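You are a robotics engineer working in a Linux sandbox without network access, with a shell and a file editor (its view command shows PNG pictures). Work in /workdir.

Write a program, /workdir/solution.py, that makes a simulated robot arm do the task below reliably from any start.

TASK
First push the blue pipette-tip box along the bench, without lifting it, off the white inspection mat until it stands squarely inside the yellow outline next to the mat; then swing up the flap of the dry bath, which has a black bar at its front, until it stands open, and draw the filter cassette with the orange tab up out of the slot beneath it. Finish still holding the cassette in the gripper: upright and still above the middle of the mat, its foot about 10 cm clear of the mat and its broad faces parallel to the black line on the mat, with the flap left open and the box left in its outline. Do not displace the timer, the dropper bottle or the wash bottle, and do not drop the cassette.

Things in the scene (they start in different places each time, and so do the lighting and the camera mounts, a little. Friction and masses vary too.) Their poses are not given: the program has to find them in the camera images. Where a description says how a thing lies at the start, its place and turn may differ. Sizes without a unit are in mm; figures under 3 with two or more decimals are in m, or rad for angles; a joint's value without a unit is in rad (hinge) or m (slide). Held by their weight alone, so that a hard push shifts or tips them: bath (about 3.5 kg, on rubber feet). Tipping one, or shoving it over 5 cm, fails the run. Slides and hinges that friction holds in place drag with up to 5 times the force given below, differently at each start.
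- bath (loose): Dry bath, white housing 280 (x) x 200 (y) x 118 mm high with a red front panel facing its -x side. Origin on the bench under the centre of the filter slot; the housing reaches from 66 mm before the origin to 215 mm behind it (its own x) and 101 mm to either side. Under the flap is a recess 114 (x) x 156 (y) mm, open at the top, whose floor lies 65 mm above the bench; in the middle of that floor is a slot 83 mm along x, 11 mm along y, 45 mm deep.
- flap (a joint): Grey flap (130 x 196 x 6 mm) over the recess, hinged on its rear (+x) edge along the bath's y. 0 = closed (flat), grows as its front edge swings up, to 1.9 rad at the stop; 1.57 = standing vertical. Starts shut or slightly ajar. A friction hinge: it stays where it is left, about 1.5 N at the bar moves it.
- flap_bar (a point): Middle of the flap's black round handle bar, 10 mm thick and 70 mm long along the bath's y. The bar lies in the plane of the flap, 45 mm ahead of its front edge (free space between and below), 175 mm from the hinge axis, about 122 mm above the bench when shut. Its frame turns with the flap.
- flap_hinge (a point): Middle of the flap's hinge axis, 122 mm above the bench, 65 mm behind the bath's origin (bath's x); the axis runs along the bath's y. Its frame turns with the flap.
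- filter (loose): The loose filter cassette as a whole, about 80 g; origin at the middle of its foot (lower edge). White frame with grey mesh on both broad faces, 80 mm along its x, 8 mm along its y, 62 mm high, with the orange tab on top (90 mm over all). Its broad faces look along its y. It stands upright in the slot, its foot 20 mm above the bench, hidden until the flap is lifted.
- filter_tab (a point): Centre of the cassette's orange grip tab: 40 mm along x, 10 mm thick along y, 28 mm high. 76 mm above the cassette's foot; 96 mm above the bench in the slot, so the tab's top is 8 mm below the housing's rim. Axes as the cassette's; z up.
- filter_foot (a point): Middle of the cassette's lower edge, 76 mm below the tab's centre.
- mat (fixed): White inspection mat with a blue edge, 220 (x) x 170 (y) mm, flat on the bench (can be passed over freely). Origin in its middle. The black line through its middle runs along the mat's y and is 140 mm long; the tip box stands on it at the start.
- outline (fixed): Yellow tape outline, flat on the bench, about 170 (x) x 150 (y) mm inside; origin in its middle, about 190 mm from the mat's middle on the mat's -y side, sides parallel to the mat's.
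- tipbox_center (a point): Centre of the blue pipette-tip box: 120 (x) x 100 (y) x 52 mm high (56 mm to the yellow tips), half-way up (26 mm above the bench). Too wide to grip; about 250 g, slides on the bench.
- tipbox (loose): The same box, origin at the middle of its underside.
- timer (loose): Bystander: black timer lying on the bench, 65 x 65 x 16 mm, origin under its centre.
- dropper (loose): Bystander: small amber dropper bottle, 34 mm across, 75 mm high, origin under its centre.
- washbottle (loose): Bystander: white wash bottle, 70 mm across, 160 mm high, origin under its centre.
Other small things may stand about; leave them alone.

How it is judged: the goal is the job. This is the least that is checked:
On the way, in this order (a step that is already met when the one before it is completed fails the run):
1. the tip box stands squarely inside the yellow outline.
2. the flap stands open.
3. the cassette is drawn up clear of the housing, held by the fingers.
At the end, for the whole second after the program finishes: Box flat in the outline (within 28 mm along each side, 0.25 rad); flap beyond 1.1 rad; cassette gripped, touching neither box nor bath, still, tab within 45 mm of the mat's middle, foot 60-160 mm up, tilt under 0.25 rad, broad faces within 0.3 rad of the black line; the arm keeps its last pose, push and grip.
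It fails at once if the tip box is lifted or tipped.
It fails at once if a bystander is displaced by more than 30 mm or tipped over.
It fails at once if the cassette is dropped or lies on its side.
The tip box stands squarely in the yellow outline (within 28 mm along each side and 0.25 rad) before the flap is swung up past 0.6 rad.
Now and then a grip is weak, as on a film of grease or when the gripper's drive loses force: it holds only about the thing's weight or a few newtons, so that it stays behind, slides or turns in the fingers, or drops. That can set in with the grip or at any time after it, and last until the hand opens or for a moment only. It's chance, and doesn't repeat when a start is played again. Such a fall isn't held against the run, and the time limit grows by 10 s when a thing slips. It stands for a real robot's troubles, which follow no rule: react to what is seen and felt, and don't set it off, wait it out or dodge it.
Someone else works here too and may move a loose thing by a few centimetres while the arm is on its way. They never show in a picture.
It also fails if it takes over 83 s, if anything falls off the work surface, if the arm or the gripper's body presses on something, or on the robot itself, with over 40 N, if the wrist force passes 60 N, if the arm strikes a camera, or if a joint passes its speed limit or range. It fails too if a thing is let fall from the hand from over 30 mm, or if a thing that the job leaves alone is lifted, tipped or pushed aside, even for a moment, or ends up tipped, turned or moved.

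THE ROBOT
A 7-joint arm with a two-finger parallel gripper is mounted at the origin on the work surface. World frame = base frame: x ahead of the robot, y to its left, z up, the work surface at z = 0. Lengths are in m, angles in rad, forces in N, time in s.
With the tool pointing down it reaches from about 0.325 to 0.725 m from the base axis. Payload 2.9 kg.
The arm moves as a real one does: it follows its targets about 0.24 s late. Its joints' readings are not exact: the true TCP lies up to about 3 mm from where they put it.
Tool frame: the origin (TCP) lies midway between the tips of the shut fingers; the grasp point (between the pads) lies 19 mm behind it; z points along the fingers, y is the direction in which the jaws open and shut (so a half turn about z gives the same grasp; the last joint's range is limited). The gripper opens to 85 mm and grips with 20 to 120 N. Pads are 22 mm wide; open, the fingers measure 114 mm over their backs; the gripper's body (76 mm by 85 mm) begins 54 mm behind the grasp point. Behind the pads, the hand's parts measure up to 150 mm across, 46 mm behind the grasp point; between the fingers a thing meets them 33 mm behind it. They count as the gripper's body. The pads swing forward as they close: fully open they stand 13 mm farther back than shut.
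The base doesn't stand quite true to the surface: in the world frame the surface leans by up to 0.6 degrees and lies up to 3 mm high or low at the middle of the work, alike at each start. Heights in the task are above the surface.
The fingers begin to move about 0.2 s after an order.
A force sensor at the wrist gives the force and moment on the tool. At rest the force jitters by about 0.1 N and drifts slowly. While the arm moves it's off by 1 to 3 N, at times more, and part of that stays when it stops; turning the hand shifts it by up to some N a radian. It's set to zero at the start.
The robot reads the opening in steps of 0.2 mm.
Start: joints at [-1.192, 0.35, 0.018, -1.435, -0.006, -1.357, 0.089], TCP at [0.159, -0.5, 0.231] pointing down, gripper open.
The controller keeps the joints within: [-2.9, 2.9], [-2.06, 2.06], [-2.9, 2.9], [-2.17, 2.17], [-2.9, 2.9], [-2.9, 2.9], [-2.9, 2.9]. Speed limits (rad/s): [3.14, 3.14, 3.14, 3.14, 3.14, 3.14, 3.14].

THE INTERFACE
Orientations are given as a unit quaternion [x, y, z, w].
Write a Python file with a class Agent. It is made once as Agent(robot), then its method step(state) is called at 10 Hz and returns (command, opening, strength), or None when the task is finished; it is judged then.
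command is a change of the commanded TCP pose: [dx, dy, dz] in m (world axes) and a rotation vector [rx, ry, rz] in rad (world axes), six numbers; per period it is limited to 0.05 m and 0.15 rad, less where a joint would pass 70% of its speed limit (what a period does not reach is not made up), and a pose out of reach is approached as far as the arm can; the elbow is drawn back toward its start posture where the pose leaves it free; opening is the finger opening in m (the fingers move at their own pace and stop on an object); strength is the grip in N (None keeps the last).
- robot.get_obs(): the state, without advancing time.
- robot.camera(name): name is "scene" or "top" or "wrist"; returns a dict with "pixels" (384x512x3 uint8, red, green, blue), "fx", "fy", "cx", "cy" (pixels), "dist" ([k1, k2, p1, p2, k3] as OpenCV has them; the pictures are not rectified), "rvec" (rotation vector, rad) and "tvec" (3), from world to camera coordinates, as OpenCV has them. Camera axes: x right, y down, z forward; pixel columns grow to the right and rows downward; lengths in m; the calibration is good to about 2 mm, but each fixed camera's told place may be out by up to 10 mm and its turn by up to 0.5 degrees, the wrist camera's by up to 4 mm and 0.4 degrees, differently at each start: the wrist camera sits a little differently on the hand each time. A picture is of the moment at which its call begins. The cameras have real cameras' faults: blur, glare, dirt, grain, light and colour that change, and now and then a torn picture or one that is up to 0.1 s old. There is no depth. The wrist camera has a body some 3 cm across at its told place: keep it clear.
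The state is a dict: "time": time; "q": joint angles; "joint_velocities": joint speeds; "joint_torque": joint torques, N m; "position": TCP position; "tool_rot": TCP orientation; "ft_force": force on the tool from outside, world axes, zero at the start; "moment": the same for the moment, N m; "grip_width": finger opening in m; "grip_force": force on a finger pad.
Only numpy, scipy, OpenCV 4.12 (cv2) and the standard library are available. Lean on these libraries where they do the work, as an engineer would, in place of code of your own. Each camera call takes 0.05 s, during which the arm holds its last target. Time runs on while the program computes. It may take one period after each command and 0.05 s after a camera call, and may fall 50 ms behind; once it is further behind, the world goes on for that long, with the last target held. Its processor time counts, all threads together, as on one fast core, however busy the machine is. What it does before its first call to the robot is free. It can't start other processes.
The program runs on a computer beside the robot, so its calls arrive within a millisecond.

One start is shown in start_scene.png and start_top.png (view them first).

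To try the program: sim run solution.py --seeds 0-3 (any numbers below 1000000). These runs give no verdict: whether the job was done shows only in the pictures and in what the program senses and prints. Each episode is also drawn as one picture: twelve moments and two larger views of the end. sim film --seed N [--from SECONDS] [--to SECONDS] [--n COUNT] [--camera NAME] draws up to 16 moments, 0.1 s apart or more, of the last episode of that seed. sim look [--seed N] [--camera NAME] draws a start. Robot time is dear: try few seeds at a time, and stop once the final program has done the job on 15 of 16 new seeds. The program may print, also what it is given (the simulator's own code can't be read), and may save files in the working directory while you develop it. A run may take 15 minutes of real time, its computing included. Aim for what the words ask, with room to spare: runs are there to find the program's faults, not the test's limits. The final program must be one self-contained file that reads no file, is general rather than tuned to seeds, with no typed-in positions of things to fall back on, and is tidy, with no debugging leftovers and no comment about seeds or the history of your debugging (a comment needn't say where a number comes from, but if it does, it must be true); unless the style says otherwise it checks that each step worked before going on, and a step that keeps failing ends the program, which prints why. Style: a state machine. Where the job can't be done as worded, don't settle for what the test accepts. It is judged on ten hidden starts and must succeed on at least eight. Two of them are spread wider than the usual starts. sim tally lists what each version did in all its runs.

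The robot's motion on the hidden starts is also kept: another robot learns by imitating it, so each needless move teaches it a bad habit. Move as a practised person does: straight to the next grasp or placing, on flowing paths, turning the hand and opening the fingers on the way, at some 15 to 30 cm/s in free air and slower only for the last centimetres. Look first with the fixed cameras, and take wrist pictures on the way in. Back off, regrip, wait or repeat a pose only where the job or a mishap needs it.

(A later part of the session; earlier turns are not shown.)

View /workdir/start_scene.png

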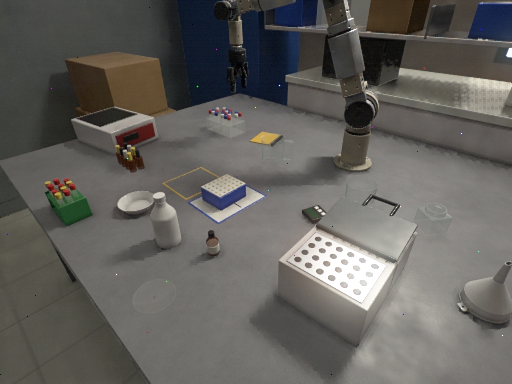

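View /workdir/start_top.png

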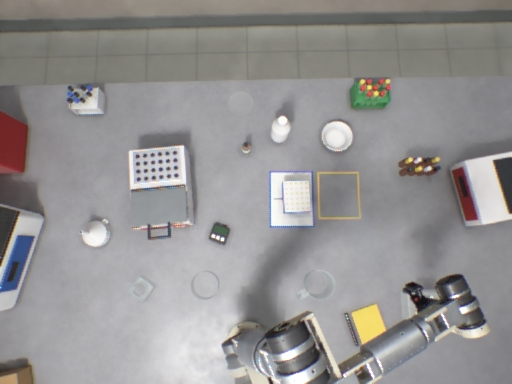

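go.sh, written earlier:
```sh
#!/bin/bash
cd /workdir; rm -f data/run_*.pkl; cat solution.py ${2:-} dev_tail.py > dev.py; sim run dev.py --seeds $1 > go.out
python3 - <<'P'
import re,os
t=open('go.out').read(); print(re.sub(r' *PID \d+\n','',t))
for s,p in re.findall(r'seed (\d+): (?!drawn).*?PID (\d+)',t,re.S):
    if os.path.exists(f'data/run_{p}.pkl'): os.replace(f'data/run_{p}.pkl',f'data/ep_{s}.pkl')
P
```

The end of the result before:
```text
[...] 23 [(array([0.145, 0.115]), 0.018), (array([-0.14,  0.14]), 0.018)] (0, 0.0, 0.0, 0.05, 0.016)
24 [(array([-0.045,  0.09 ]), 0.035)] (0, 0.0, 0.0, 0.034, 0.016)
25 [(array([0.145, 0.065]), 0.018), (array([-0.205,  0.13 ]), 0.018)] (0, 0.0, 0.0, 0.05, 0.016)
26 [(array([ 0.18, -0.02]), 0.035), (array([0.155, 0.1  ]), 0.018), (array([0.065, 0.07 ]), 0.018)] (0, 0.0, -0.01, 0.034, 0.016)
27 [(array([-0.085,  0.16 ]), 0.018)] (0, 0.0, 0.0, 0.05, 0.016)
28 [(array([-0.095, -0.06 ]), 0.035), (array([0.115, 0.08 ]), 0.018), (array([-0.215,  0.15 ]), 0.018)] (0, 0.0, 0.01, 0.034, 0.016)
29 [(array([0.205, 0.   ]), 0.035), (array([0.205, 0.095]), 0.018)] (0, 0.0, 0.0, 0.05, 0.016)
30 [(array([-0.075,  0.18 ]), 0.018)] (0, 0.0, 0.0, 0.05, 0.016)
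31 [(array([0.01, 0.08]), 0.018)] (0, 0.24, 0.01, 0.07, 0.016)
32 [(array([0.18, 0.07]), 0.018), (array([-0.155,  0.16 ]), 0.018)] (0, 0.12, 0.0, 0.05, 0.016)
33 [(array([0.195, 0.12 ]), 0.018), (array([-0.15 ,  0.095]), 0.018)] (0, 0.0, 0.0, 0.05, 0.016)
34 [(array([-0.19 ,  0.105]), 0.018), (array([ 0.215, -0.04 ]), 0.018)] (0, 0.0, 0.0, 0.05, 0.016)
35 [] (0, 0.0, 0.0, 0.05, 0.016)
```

```bash
cd /workdir && cat -n solution.py | sed -n 1,620p
```

```bash
cd /workdir && cat -n solution.py | sed -n '620,$p'
```

```bash
cd /workdir && cat go.sh dev_tail.py hack_drop.py util.py t6.py; sim tally
```

```text
     1	"""Push the tip box into its outline, swing up the dry bath's flap, draw the filter cassette and hold it over the mat.
     2	
     3	The program is a state machine (class Agent). Each state is a generator that yields once per control period and
     4	returns the next state. Things are found by fitting small 3-D models to the pictures: first with the two fixed
     5	cameras, then with the wrist camera while the hand is on its way.
     6	"""
     7	import itertools
     8	from collections import Counter, namedtuple
     9	
    10	import cv2
    11	import numpy as np
    12	from scipy.interpolate import BSpline
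    13	from scipy.spatial.transform import Rotation
    14	
    15	cv2.setNumThreads(1)
    16	
    17	# ---------------------------------------------------------------------------------------------------- geometry
    18	# A "place" is (x, y, yaw) on the bench. A hand "pose" is (x, y, z, azimuth, tilt_x, tilt_y): the tool points down
    19	# with its x axis (the camera's side) at the azimuth, and is then turned by the horizontal rotation vector "tilt".
    20	
    21	BOX_HALF, BOX_HEIGHT = np.array([0.060, 0.050]), 0.052
    22	OUTLINE_ON_MAT = np.array([0.0, -0.190, 0.0])
    23	BATH_X, BATH_HALF_Y, BATH_TOP = (-0.070, 0.215), 0.101, 0.128
    24	HINGE = np.array([0.065, 0.0, 0.122])
    25	BAR_RADIUS, FLAP_LENGTH = 0.175, 0.130
    26	TAB_HALF = np.array([0.020, 0.005, 0.014])
    27	TAB_IN_SLOT, TAB_OVER_FOOT = 0.096, 0.076
    28	TAB_SEEN_LENGTH = 0.0385             # what View.held_tab measures on a well-held tab
    29	
    30	# The ways a fallen cassette can rest: the height of the tab's centre, and the swing that would stand it upright.
    31	Rest = namedtuple("Rest", "name flat height swing")
    32	RESTS = (Rest("flat", True, 0.005, np.pi / 2), Rest("on its side", False, 0.040, np.pi / 2),
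    33	         Rest("on its shoulder and tab", False, 0.0244, 2.19), Rest("upright", False, TAB_OVER_FOOT, 0.0))
    34	
    35	GRASP_DEPTH, PAD_HALF = 0.019, 0.011
    36	SHOULDER, WRIST_TO_TCP = np.array([0.0, 0.0, 0.228]), 0.313
    37	WRIST_RANGE = (0.405, 0.770)        # comfortable distances from shoulder to wrist
    38	LAST_JOINT_ROOM = 2.80
    39	ARM_LAG = 0.24
    40	
    41	UP = np.array([0.0, 0.0, 1.0])
    42	FLAT = np.array([1.0, 1.0, 0.0])
    43	
    44	
    45	def heading(angle):
    46	    return np.array([np.cos(angle), np.sin(angle), 0.0])
    47	
    48	
    49	def wrap(angle, period=2 * np.pi):
    50	    return (angle + period / 2) % period - period / 2
    51	
    52	
    53	def yaw_matrix(yaw):
    54	    c, s = np.cos(yaw), np.sin(yaw)
    55	    return np.array([[c, -s, 0.0], [s, c, 0.0], [0.0, 0.0, 1.0]])
    56	
    57	
    58	def to_world(place, points):
    59	    return np.asarray(points) @ yaw_matrix(place[2]).T + place * FLAT
    60	
    61	
    62	def to_local(place, points):
    63	    return (np.asarray(points) - place * FLAT) @ yaw_matrix(place[2])
    64	
    65	
    66	def compose(frame, place):
    67	    """The world place of a place given in a frame."""
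    68	    return to_world(frame, place) + frame * UP
    69	
    70	
    71	def relative(frame, place):
    72	    """A world place as seen from a frame."""
    73	    return to_local(frame, place) - frame * UP
    74	
    75	
    76	def alike(a, b, slack=1.0):
    77	    """Whether two places are the same, as far as a camera can tell."""
    78	    return np.linalg.norm((a - b)[:2]) < 0.007 * slack and abs(a[2] - b[2]) < 0.07 * slack
    79	
    80	
    81	def lattice(xs, ys, zs):
    82	    return np.stack(np.meshgrid(xs, ys, zs, indexing="ij"), -1).reshape(-1, 3).astype(float)
    83	
    84	
    85	def distance_outside(place, xs, half_y, points):
    86	    """Level distance from points to a rectangle that spans xs and +-half_y in a place's frame."""
    87	    x, y, _ = np.moveaxis(to_local(place, points), -1, 0)
    88	    dx, dy = np.maximum(xs[0] - x, x - xs[1]), np.abs(y) - half_y
    89	    return np.hypot(np.maximum(dx, 0), np.maximum(dy, 0)) + np.minimum(np.maximum(dx, dy), 0)
    90	
    91	
    92	def on_flap(angle, radius, y=0.0):
    93	    """A point of the flap's plane, in the bath's frame."""
    94	    return HINGE + [-radius * np.cos(angle), y, radius * np.sin(angle)]
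    95	
    96	
    97	def rotation_of(pose):
    98	    return Rotation.from_rotvec([pose[4], pose[5], 0.0]) * Rotation.from_euler("xz", [np.pi, pose[3]])
    99	
   100	
   101	def hand_pose(point, azimuth, lean=0.0, towards=0.0, depth=0.0):
   102	    """The pose that has `point` at `depth` behind the TCP, with the wrist leaning in the direction `towards`."""
   103	    pose = np.array([*point, azimuth, *(lean * heading(towards + np.pi / 2)[:2])])
   104	    return advanced(pose, depth)
   105	
   106	
   107	def shifted(pose, offset):
   108	    return pose + np.r_[offset, 0.0, 0.0, 0.0]
   109	
   110	
   111	def advanced(pose, distance):
   112	    """The pose moved along its own fingers."""
   113	    return shifted(pose, rotation_of(pose).apply(UP) * distance)
   114	
   115	
   116	def at_height(pose, z):
   117	    return shifted(pose, (z - pose[2]) * UP)
   118	
   119	
   120	def reach_shortfall(pose):
   121	    """How much farther from the shoulder the wrist should be for comfort (negative: nearer)."""
   122	    distance = np.linalg.norm(advanced(pose, -WRIST_TO_TCP)[:3] - SHOULDER)
   123	    return np.clip(distance, *WRIST_RANGE) - distance
   124	
   125	
   126	def within_reach(pose):
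   127	    """The pose, with the wrist leaning away from the base or toward it if the arm would be too folded or stretched."""
   128	    lean = reach_shortfall(pose) / (0.9 * WRIST_TO_TCP)
   129	    return pose + np.r_[np.zeros(4), lean * heading(np.arctan2(pose[1], pose[0]) + np.pi / 2)[:2]]
   130	
   131	
   132	def last_joint(pose):
   133	    """Roughly the last joint's angle in a pose."""
   134	    wrist = advanced(pose, -WRIST_TO_TCP)
   135	    return np.arctan2(wrist[1], wrist[0]) + 0.1 - pose[3]
   136	
   137	
   138	def fingertip_depth(width):
   139	    """Tool z of the fingertips, which swing back as they open."""
   140	    return -0.013 * (width / 0.085) ** 2.5
   141	
   142	
   143	def finger_corners(width, side):
   144	    tip = fingertip_depth(width)
   145	    return lattice((-PAD_HALF, PAD_HALF), side * (width / 2 + np.array([0.0, 0.015])), (tip, tip - 0.040))
   146	
   147	
   148	def hand_points(width):
   149	    """Points that outline the fingers, their links, the gripper's body and the camera, in the tool frame."""
   150	    tip, back, knuckle = fingertip_depth(width), width / 2 + 0.015, 0.064 + 0.13 * width
   151	    across = np.linspace(-1, 1, 9)
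   152	    return np.vstack([
   153	        lattice((-PAD_HALF, PAD_HALF), (-back, -width / 2, width / 2, back), tip - np.linspace(0, 0.040, 4)),
   154	        lattice((-0.020, 0.020), across * (back + 0.008), [tip - 0.044]),
   155	        lattice((-0.020, 0.0, 0.020), across * knuckle, (-0.060, -0.075, -0.095)),
   156	        lattice((-0.038, 0.038), across * 0.043, np.linspace(-0.073, -0.280, 13)),
   157	        lattice((0.060, 0.096), (-0.037, 0.0), (-0.124, -0.160))])
   158	
   159	
   160	# ------------------------------------------------------------------------------------------------------ models
   161	# A model is a set of probes. Each probe is a point that should show more of a colour (sign +1), or less of it
   162	# (sign -1), than the two points that flank it. A probe on an edge has both flanks on one side.
   163	
   164	Model = namedtuple("Model", "colour blur points sign")
   165	Fit = namedtuple("Fit", "place score seen")
   166	CONTRAST = {"blue": 0.06, "dark": 0.15, "orange": 0.15}
   167	UNSEEN_RESPONSE = 0.15              # a hidden probe counts for more than one that is in view and finds nothing
   168	
   169	
   170	def probes(centres, flank, sign=1, edge=False):
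   171	    other = centres + flank if edge else centres - flank
   172	    return np.stack([centres, centres + flank, other]), np.full(len(centres), sign)
   173	
   174	
   175	def stripe(a, b, count, flank, sign=1, edge=False):
   176	    return probes(np.linspace(a, b, 2 * count + 1)[1::2], np.asarray(flank), sign, edge)
   177	
   178	
   179	def make_model(colour, blur, groups):
   180	    points, signs = zip(*groups)
   181	    return Model(colour, blur, np.concatenate(points, 1), np.concatenate(signs).astype(np.float32))
   182	
   183	
   184	def taped_rectangle(hx, hy, sign):
   185	    return [group for s in (1, -1) for group in (
   186	        stripe([s * hx, -hy, 0], [s * hx, hy, 0], 10, [0.009, 0, 0], sign),
   187	        stripe([-hx, s * hy, 0], [hx, s * hy, 0], 10, [0, 0.009, 0], sign))]
   188	
   189	
   190	def dot_grid(centre, counts, pitch, sign):
   191	    xs, ys = [(np.arange(n) - (n - 1) / 2) * p for n, p in zip(counts, pitch)]
   192	    dots = lattice(xs, ys, [0.0]) + centre
   193	    return [probes(dots, np.array([pitch[0] / 2, 0, 0]), sign), probes(dots, np.array([0, pitch[1] / 2, 0]), sign)]
   194	
   195	
   196	def handle_probes(angle):
   197	    outward = on_flap(angle, 0.011) - HINGE
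   198	    bar = stripe(on_flap(angle, BAR_RADIUS, -0.028), on_flap(angle, BAR_RADIUS, 0.028), 14, outward)
   199	    return [bar] + [stripe(on_flap(angle, FLAP_LENGTH, y), on_flap(angle, 0.170, y), 9, [0, 0.011, 0])
   200	                    for y in (-0.035, 0.035)]
   201	
   202	
   203	def box_model(eye):
   204	    """The yellow tips, and the rims of those blue sides that face the eye (given in the box's frame)."""
   205	    groups = dot_grid([0, 0, 0.056], (6, 5), (0.019, 0.019), -1)
   206	    for axis, side in itertools.product((0, 1), (1, -1)):
   207	        normal, along = side * np.eye(3)[axis], np.eye(3)[1 - axis]
   208	        middle, half = normal * BOX_HALF[axis], along * BOX_HALF[1 - axis]
   209	        sight = eye - middle - UP * BOX_HEIGHT / 2
   210	        facing = normal @ sight / np.linalg.norm(sight)
   211	        if facing < 0.2:
   212	            continue
   213	        inset = min(0.003 / facing, 0.010)
   214	        for z, out in ((inset, -UP), (BOX_HEIGHT - inset, UP)):
   215	            groups.append(stripe(middle - half + z * UP, middle + half + z * UP, 10, 2 * inset * out, edge=True))
   216	        for end in (1, -1):
   217	            if end * along @ eye < BOX_HALF[1 - axis]:
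   218	                foot = middle + end * (half - 0.004 * along)
   219	                groups.append(stripe(foot, foot + BOX_HEIGHT * UP, 6, 0.008 * end * along, edge=True))
   220	    return make_model("blue", 0.002, groups)
   221	
   222	
   223	def wash_bottle_model(eye):
   224	    """The silhouette of the white bottle as seen from the eye (given relative to the bottle)."""
   225	    profile = [(0.030, 0.0), (0.035, 0.004), (0.035, 0.055), (0.035, 0.110), (0.016, 0.135), (0.016, 0.156),
   226	               (0.012, 0.160)]
   227	    around = np.array([heading(a) for a in np.arange(0, 2 * np.pi, 0.1)])
   228	    groups = []
   229	    for (r0, z0), (r1, z1) in zip(profile, profile[1:]):
   230	        normals = (around * (z1 - z0) + UP * (r0 - r1)) / np.hypot(z1 - z0, r1 - r0)
   231	        facing = normals @ eye > 0
   232	        rim = facing != np.roll(facing, 1)
   233	        for share in (0.1, 0.3, 0.5, 0.7, 0.9):
   234	            surface = around[rim] * (r0 + share * (r1 - r0)) + UP * (z0 + share * (z1 - z0))
   235	            groups.append(probes(surface - 0.004 * normals[rim], 0.009 * normals[rim], -1, edge=True))
   236	    return make_model("dark", 0.003, groups)
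   237	
   238	
   239	def tab_model(height):
   240	    """The top face of the upright tab whose centre is at a height."""
   241	    top = height + TAB_HALF[2]
   242	    groups = [stripe([-0.018, 0, top], [0.018, 0, top], 12, [0, 0.015, 0])]
   243	    for end in (1, -1):
   244	        groups.append(stripe([end * 0.017, -0.003, top], [end * 0.017, 0.003, top], 4, [end * 0.007, 0, 0], edge=True))
   245	    return make_model("orange", 0.002, groups)
   246	
   247	
   248	def face_models(rest, side):
   249	    """One broad face of a fallen cassette, as the tab and the grey mesh in its white frame.
   250	
   251	    The origin lies under the tab's centre, and x points from the foot toward the tab.
   252	    """
   253	    tab, mesh = [], []
   254	    for s in (1, -1):
   255	        tab.append(stripe([s * 0.010, -0.017, 0], [s * 0.010, 0.017, 0], 6, [s * 0.008, 0, 0], edge=True))
   256	        tab.append(stripe([-0.011, s * 0.016, 0], [0.011, s * 0.016, 0], 6, [0, s * 0.008, 0], edge=True))
   257	        x = -0.045 + s * 0.022
   258	        mesh.append(stripe([x, -0.036, 0], [x, 0.036, 0], 6, [s * 0.006, 0, 0], edge=True))
   259	        mesh.append(stripe([-0.068, s * 0.031, 0], [-0.022, s * 0.031, 0], 6, [0, s * 0.006, 0], edge=True))
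   260	    turn = Rotation.from_euler("xy", [0.0 if rest.flat else np.pi / 2, rest.swing - np.pi / 2]).as_matrix()
   261	    return [model._replace(points=(model.points + side * 0.004 * UP) @ turn.T + rest.height * UP)
   262	            for model in (make_model("orange", 0.002, tab), make_model("dark", 0.001, mesh))]
   263	
   264	
   265	def pads_model(width):
   266	    """The inner edges of the two pads, in the tool frame."""
   267	    tip, groups = fingertip_depth(width), []
   268	    for side in (1, -1):
   269	        y, inward = side * (width / 2 + 0.0012), [0, -side * 0.0024, 0]
   270	        groups.append(stripe([-0.008, y, tip - 0.001], [0.006, y, tip - 0.001], 8, inward, edge=True))
   271	        groups.append(stripe([0.006, y, tip - 0.001], [0.006, y + side * 0.004, tip - 0.001], 4, [0.006, 0, 0],
   272	                             edge=True))
   273	    return make_model("dark", 0.0007, groups)
   274	
   275	
   276	MAT = make_model("blue", 0.002, taped_rectangle(0.1075, 0.0825, 1))
   277	OUTLINE = make_model("blue", 0.002, taped_rectangle(0.088, 0.078, -1))
   278	WELLS = dot_grid([0.145, 0, 0.120], (4, 6), (0.0275, 0.0267), 1)
   279	HINGE_ROD = stripe(on_flap(0, 0, -0.09), on_flap(0, 0, 0.09), 12, [0.011, 0, 0])
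   280	BATH = make_model("dark", 0.003, WELLS + [HINGE_ROD])
   281	FLAP_ANGLES = np.arange(0.0, 1.91, 0.02)
   282	HANDLES = [make_model("dark", 0.003, handle_probes(angle)) for angle in FLAP_ANGLES]
   283	FACES = {(rest, side): face_models(rest, side) for rest in RESTS for side in (1, -1)}
   284	NEIGHBOURS = lattice(*[(0, -1, 1)] * 3)
   285	
   286	
   287	# ------------------------------------------------------------------------------------------------------ vision
   288	
   289	class View:
   290	    """One undistorted picture (the median, if three are given) with its projection and its colour maps."""
   291	
   292	    _maps = {}
   293	
   294	    def __init__(self, shots):
   295	        shot = shots[0]
   296	        pixels = shot["pixels"]
   297	        if len(shots) == 3:
   298	            a, b, c = (s["pixels"] for s in shots)
   299	            pixels = np.maximum(np.minimum(a, b), np.minimum(np.maximum(a, b), c))
< truncated lines 300-376 >
...rn_step if turn else [0.0]
   377	        best, offsets = compose(guess, middle), lattice(shifts, shifts, turns)
   378	        for scale in (0.6, 0.4, 0.25, 0.15, 0.08, 0.0):
   379	            best = best + offsets[np.argmax(self.score(centred, best + offsets))]
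   380	            offsets = NEIGHBOURS * [step, step, turn_step] * scale
   381	        response = self.respond(centred, best[None])[0]
   382	        seen = np.isfinite(response)
   383	        return Fit(compose(best, -middle), response[seen].mean() if seen.any() else 0.0, seen.mean())
   384	
   385	    def search(self, model, turn):
   386	        """The two likeliest places of a flat model in the whole work area, by correlating a top-down picture."""
   387	        cell = 0.005
   388	        xs, ys = np.arange(0.10, 1.0, cell), np.arange(-0.60, 0.70, cell)
   389	        middle = model.points[0].mean(0)
   390	        pixels = self.project(lattice(xs, ys, [middle[2]])).reshape(len(xs), len(ys), 2).astype(np.float32)
   391	        flat = cv2.remap(self.colour(model.colour, 0.7), pixels, None, cv2.INTER_LINEAR,
   392	                         borderMode=cv2.BORDER_REPLICATE)
   393	        half = int(np.linalg.norm(model.points - middle, axis=2).max() / cell) + 2
   394	        flat = np.pad(np.tanh((flat - cv2.GaussianBlur(flat, (0, 0), 2.0)) / CONTRAST[model.colour]), half)
   395	        found = []
   396	        for yaw in np.arange(-turn, turn + 0.01, 0.06):
   397	            kernel = np.zeros((2 * half + 1,) * 2, np.float32)
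   398	            cells = np.rint((model.points - middle) @ yaw_matrix(yaw).T / cell).astype(int) + half
   399	            np.add.at(kernel, (cells[..., 0], cells[..., 1]), np.outer([2, -1, -1], model.sign))
   400	            _, peak, _, (j, i) = cv2.minMaxLoc(cv2.matchTemplate(flat, kernel, cv2.TM_CCORR))
   401	            found.append((peak, compose(np.array([xs[i], ys[j], yaw]), -middle * FLAT)))
   402	        return [place for _, place in sorted(found, key=lambda f: -f[0])[:2]]
   403	
   404	    def fit_box(self, guess, reach, turn):
   405	        return self.fit(box_model(to_local(guess, self.eye)), guess, reach, turn, 0.006)
   406	
   407	    def flap_evidence(self, bath, low, high):
   408	        """How well the handle shows at each of FLAP_ANGLES from low to high (0 elsewhere)."""
   409	        nearby = bath + NEIGHBOURS[::3] * 0.002
   410	        return np.array([self.score(handle, nearby).max() if low <= angle <= high else 0.0
   411	                         for angle, handle in zip(FLAP_ANGLES, HANDLES)])
   412	
   413	    def reddish_spots(self, spots, count, least):
   414	        """Those of the given points that show as a small amber or orange blob, the clearest first."""
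   415	        scale = self.K[0, 0] / np.linalg.norm(spots.mean(0) - self.eye)
   416	        r, g, b = cv2.split(cv2.GaussianBlur(self.pixels.astype(np.float32), (0, 0), max(2.0, 0.004 * scale)))
   417	        red = (r - (g + b) / 2 - np.maximum(2 * g - r - b, 0) / 2) / ((r + g + b) / 3 + 20)
   418	        ring = np.array([[0.0, 0.0]] + [0.032 * scale * heading(a)[:2] for a in np.arange(12) * np.pi / 6])
   419	        values = cv2.remap(red, (self.project(spots)[:, None] + ring).astype(np.float32), None, cv2.INTER_LINEAR)
   420	        scores = values[:, 0] - np.sort(values[:, 1:])[:, 8]
   421	        found = []
   422	        while len(found) < count and scores.max() > least:
   423	            found.append(spots[scores.argmax()])
   424	            scores *= np.linalg.norm(spots - found[-1], axis=1) > 0.04
   425	        return found
   426	
   427	    def find_fallen(self, around):
   428	        """The place and rest of the cassette on the bench near a point, if one of its broad faces shows; else None."""
   429	        span = np.arange(-0.24, 0.24, 0.004)
   430	        best = 1.0, None
   431	        for spot in self.reddish_spots(lattice(span, span, [0.03]) + around * FLAT, 3, 0.08):
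   432	            for rest, yaw in itertools.product(RESTS, np.arange(-np.pi, np.pi, 0.2)):
   433	                guess = self.on_level(spot, rest.height) * FLAT + yaw * UP
   434	                eye = to_local(guess, self.eye)
   435	                if not rest.flat and abs(eye[1]) < 0.25 * np.linalg.norm(eye):
   436	                    continue
   437	                tab, mesh = FACES[rest, 1 if rest.flat or eye[1] < 0 else -1]
   438	                nearby = guess + lattice(*[np.arange(-0.008, 0.009, 0.002)] * 2, (-0.07, 0.0, 0.07))
   439	                scores = self.score(mesh, nearby) + self.score(tab, nearby)
   440	                if scores.max() > 0.7:
   441	                    fit = self.fit(mesh, nearby[scores.argmax()], 0.0, 0.01, 0.002)
   442	                    score = fit.score + self.score(tab, fit.place)[0]
   443	                    if score > best[0] and fit.score > 0.35 and fit.seen > 0.7:
   444	                        best = score, (fit.place, rest)
   445	        return best[1]
   446	
   447	    def held_tab(self):
   448	        """The gripped tab's front end along x and its apparent length, in the frame of a well-held tab.
   449	
   450	        The length is NaN when the white frame behind the tab is too deep in shadow to mark the rear end.
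   451	        """
   452	        xs = np.arange(-0.030, 0.036, 0.0002)
   453	        pixels = self.project(lattice(xs, (0.001, 0.002, 0.003), [TAB_HALF[2]])).reshape(len(xs), 3, 2)
   454	        red, _, blue = cv2.remap(cv2.GaussianBlur(self.pixels, (0, 0), 1.0), pixels.astype(np.float32), None,
   455	                                 cv2.INTER_LINEAR, borderMode=cv2.BORDER_REPLICATE).mean(1).T
   456	        orange = (red - blue) / (red + blue + 20)
   457	        front = xs[4 + np.argmax((orange[:-8] - orange[8:]) * (xs[4:-4] > 0.008))]
   458	        behind, on_tab = blue * (xs < front - 0.027) * (orange < 0.15), np.median(blue[np.abs(xs - front + 0.02) < 0.006])
   459	        if behind.max() < 1.5 * on_tab + 40:
   460	            return front, np.nan
   461	        return front, front - xs[behind > (behind.max() + on_tab) / 2][-1]
   462	
   463	
   464	def find_in_both(views, model, turn):
   465	    """A flat model's fit in each of the fixed views, for the candidate that they bear out best together."""
   466	    candidates = [view.fit(model, place, 0.005, 0.04) for view in views for place in view.search(model, turn)]
   467	    candidates.sort(key=lambda fit: -fit.score * fit.seen)
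   468	    distinct = [fit for i, fit in enumerate(candidates)
   469	                if all(np.linalg.norm(fit.place - other.place) > 0.04 for other in candidates[:i])]
   470	    return max(([view.fit(model, fit.place, 0.030, 0.0) for view in views] for fit in distinct[:2]),
   471	               key=lambda fits: sum(fit.score * fit.seen for fit in fits))
   472	
   473	
   474	def find_bottles(top, box, bath, outline):
   475	    """The bottles that stand near the box, as cylinders (position, radius, height), from the top view."""
   476	    span = np.arange(-0.22, 0.22, 0.005)
   477	    spots = to_world(box, lattice(span, span, [0.0]))
   478	    free = np.minimum(distance_outside(bath, (BATH_X[0] - 0.02, BATH_X[1]), BATH_HALF_Y, spots),
   479	                      distance_outside(box, (-BOX_HALF[0], BOX_HALF[0]), BOX_HALF[1], spots))
   480	    bottles = []
   481	
   482	    scores = top.score(wash_bottle_model(top.eye - to_world(box, [0.12, 0, 0.08])), spots) * (free > 0.035)
   483	    if scores.max() > 0.48:
   484	        bottles.append((spots[scores.argmax()], 0.035, 0.160))
   485	
   486	    spots = spots[(free > 0.015) & (distance_outside(outline, (-0.10, 0.10), 0.09, spots) > 0.02)]
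   487	    for spot in top.reddish_spots(spots + 0.045 * UP, 2, 0.05):
   488	        bottles += [(spot * FLAT, 0.018, 0.052), (spot * FLAT, 0.012, 0.075)]
   489	    return bottles
   490	
   491	
   492	class Track:
   493	    """A place kept up to date by sightings. One that disagrees is believed only when the next one repeats it."""
   494	
   495	    def __init__(self, place):
   496	        self.place = place
   497	        self.doubt = None
   498	        self.sightings = 0
   499	
   500	    def update(self, place):
   501	        if alike(place, self.place):
   502	            self.place, self.doubt = (self.place + place) / 2, None
   503	            self.sightings += 1
   504	        elif self.doubt is not None and alike(place, self.doubt):
   505	            self.place, self.doubt = (self.doubt + place) / 2, None
   506	            self.sightings += 2
   507	        else:
   508	            self.doubt = place
   509	
   510	    def unsure(self):
   511	        return self.doubt is not None and not alike(self.doubt, self.place, 2.0)
   512	
   513	
   514	# ------------------------------------------------------------------------------------------------------ motion
   515	
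   516	FREE_SPEED, NEAR_SPEED, ACCELERATION = 0.28, 0.06, 0.5
   517	LIGHT_GRIP, GRIP, FIRM_GRIP, FINGER_SPEED = 20.0, 50.0, 90.0, 0.15
   518	TURN_RADIUS = 0.25                  # a turn of one radian counts as this much path
   519	POSE_SCALE = np.array([1, 1, 1, TURN_RADIUS, TURN_RADIUS, TURN_RADIUS])
   520	MAX_STRIDE, PATH_DRIFT = 0.036, 0.014   # per period: progress along a path, and change of the path itself
   521	
   522	
   523	class Arm:
   524	    """Turns poses into the robot's incremental commands, and follows smooth paths through poses."""
   525	
   526	    def __init__(self, state):
   527	        self.read(state)
   528	        x_axis = self.rotation.apply([1.0, 0.0, 0.0])
   529	        self.pose = np.r_[self.position, np.arctan2(x_axis[1], x_axis[0]), 0.0, 0.0]
   530	        self.opening, self.strength = self.width, LIGHT_GRIP
   531	        self.speed, self.period = 0.0, 0.1
   532	        self.touching = False
   533	        self._sent = self.position, self.rotation
   534	        self._trim = np.zeros(3)
   535	        self._history = [(self.time, *self.position)]
   536	
   537	    def read(self, state):
   538	        self.time = state["time"]
   539	        self.position = np.asarray(state["position"])
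   540	        self.rotation = Rotation.from_quat(state["tool_rot"])
   541	        self.force = np.asarray(state["ft_force"])
   542	        self.width, self.grip_force = state["grip_width"], state["grip_force"]
   543	
   544	    def command(self, now):
   545	        """The command that takes the robot's target to self.pose. A slow trim removes the servo's standing error."""
   546	        times, *past = np.array(self._history[-8:]).T
   547	        if self.speed < 0.1 and not self.touching:
   548	            expected = np.array([np.interp(self.time - ARM_LAG, times, axis) for axis in past])
   549	            self._trim += 0.12 * np.clip(expected - self.position, -0.005, 0.005)
   550	        self._history.append((now + 0.1, *self.pose[:3]))
   551	        position, rotation = self.pose[:3] + self._trim, rotation_of(self.pose)
   552	        change = np.r_[position - self._sent[0], (rotation * self._sent[1].inv()).as_rotvec()]
   553	        self._sent = position, rotation
   554	        return change, float(self.opening), float(self.strength)
   555	
   556	    def follow(self, route, speed=FREE_SPEED, slow=0.0, end_speed=0.0, hesitate=lambda: False):
   557	        """Go along the B-spline from the present pose through route(), yielding the path left once a period.
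   558	
   559	        route() is asked anew in each period, so the path eases over to what is seen on the way. The last `slow`
   560	        metres are taken at NEAR_SPEED; the hand creeps there while the path is changing or hesitate() is true.
   561	        """
   562	        points, u = np.array([self.pose, *route()]), 0.0
   563	        degree = min(2, len(points) - 1)
   564	        knots = np.r_[[0.0] * degree, np.linspace(0, 1, len(points) - degree + 1), [1.0] * degree]
   565	        samples = np.linspace(0, 1, 120)
   566	        while True:
   567	            change = np.array(route()) - points[1:]
   568	            backlog = np.linalg.norm(change * POSE_SCALE, axis=1).max()
   569	            points[1:] += change * PATH_DRIFT / max(backlog, PATH_DRIFT)
   570	            spline = BSpline(knots, points, degree)
   571	            length = np.r_[0, np.cumsum(np.linalg.norm(np.diff(spline(samples), axis=0) * POSE_SCALE, axis=1))]
   572	            done = np.interp(u, samples, length)
   573	            left = length[-1] - done
   574	            self.speed = min(speed, self.speed + ACCELERATION * self.period,
   575	                             np.sqrt(end_speed ** 2 + ACCELERATION * left) + 0.005)
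   576	            if slow:
   577	                self.speed = min(self.speed, np.sqrt(NEAR_SPEED ** 2 + ACCELERATION * max(left - slow, 0)))
   578	                if left < slow + 0.09 and (backlog > PATH_DRIFT or hesitate()):
   579	                    self.speed = min(self.speed, 0.02)
   580	            stride = min(self.speed * self.period, MAX_STRIDE)
   581	            u = np.interp(done + stride, length, samples)
   582	            self.pose = spline(u)
   583	            yield max(left - stride, 0.0)
   584	            if stride >= left and backlog <= PATH_DRIFT:
   585	                self.speed = min(self.speed, end_speed)
   586	                return
   587	
   588	    def go(self, *poses, **how):
   589	        for _ in self.follow(lambda: poses, **how):
   590	            yield
   591	
   592	    def open_fingers(self, opening):
   593	        self.opening, until = opening, self.time + 0.8
   594	        while self.width < opening - 0.002 and self.time < until:
   595	            yield
   596	
   597	    def close_fingers(self, thickness, strength):
   598	        """Close on a thing, the last millimetres gently, since a hard knock jolts the last joint.
   599	
   600	        Returns whether the fingers stopped at the expected thickness.
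   601	        """
   602	        self.speed, self.strength = 0.0, LIGHT_GRIP
   603	        self.opening = min(self.opening, thickness + 0.010)
   604	        for _ in range(int((self.width - self.opening) / (FINGER_SPEED * 0.1)) + 1):
   605	            yield
   606	        while self.opening > thickness - 0.002:
   607	            self.opening -= 0.003
   608	            yield
   609	        self.opening, self.strength, self.touching = 0.0, strength, True
   610	        yield from self.wait(0.2)
   611	        return abs(self.width - thickness) < 0.004
   612	
   613	    def touch_down(self):
   614	        """Lower the hand slowly until it feels the bench, and stay there."""
   615	        yield from self.wait(0.2)
   616	        calm, deepest, self.touching = self.force, shifted(self.pose, -0.022 * UP), True
   617	        for _ in self.follow(lambda: [deepest], 0.02):
   618	            if (self.force - calm)[2] > 3.0:
   619	                break
   620	            yield
```

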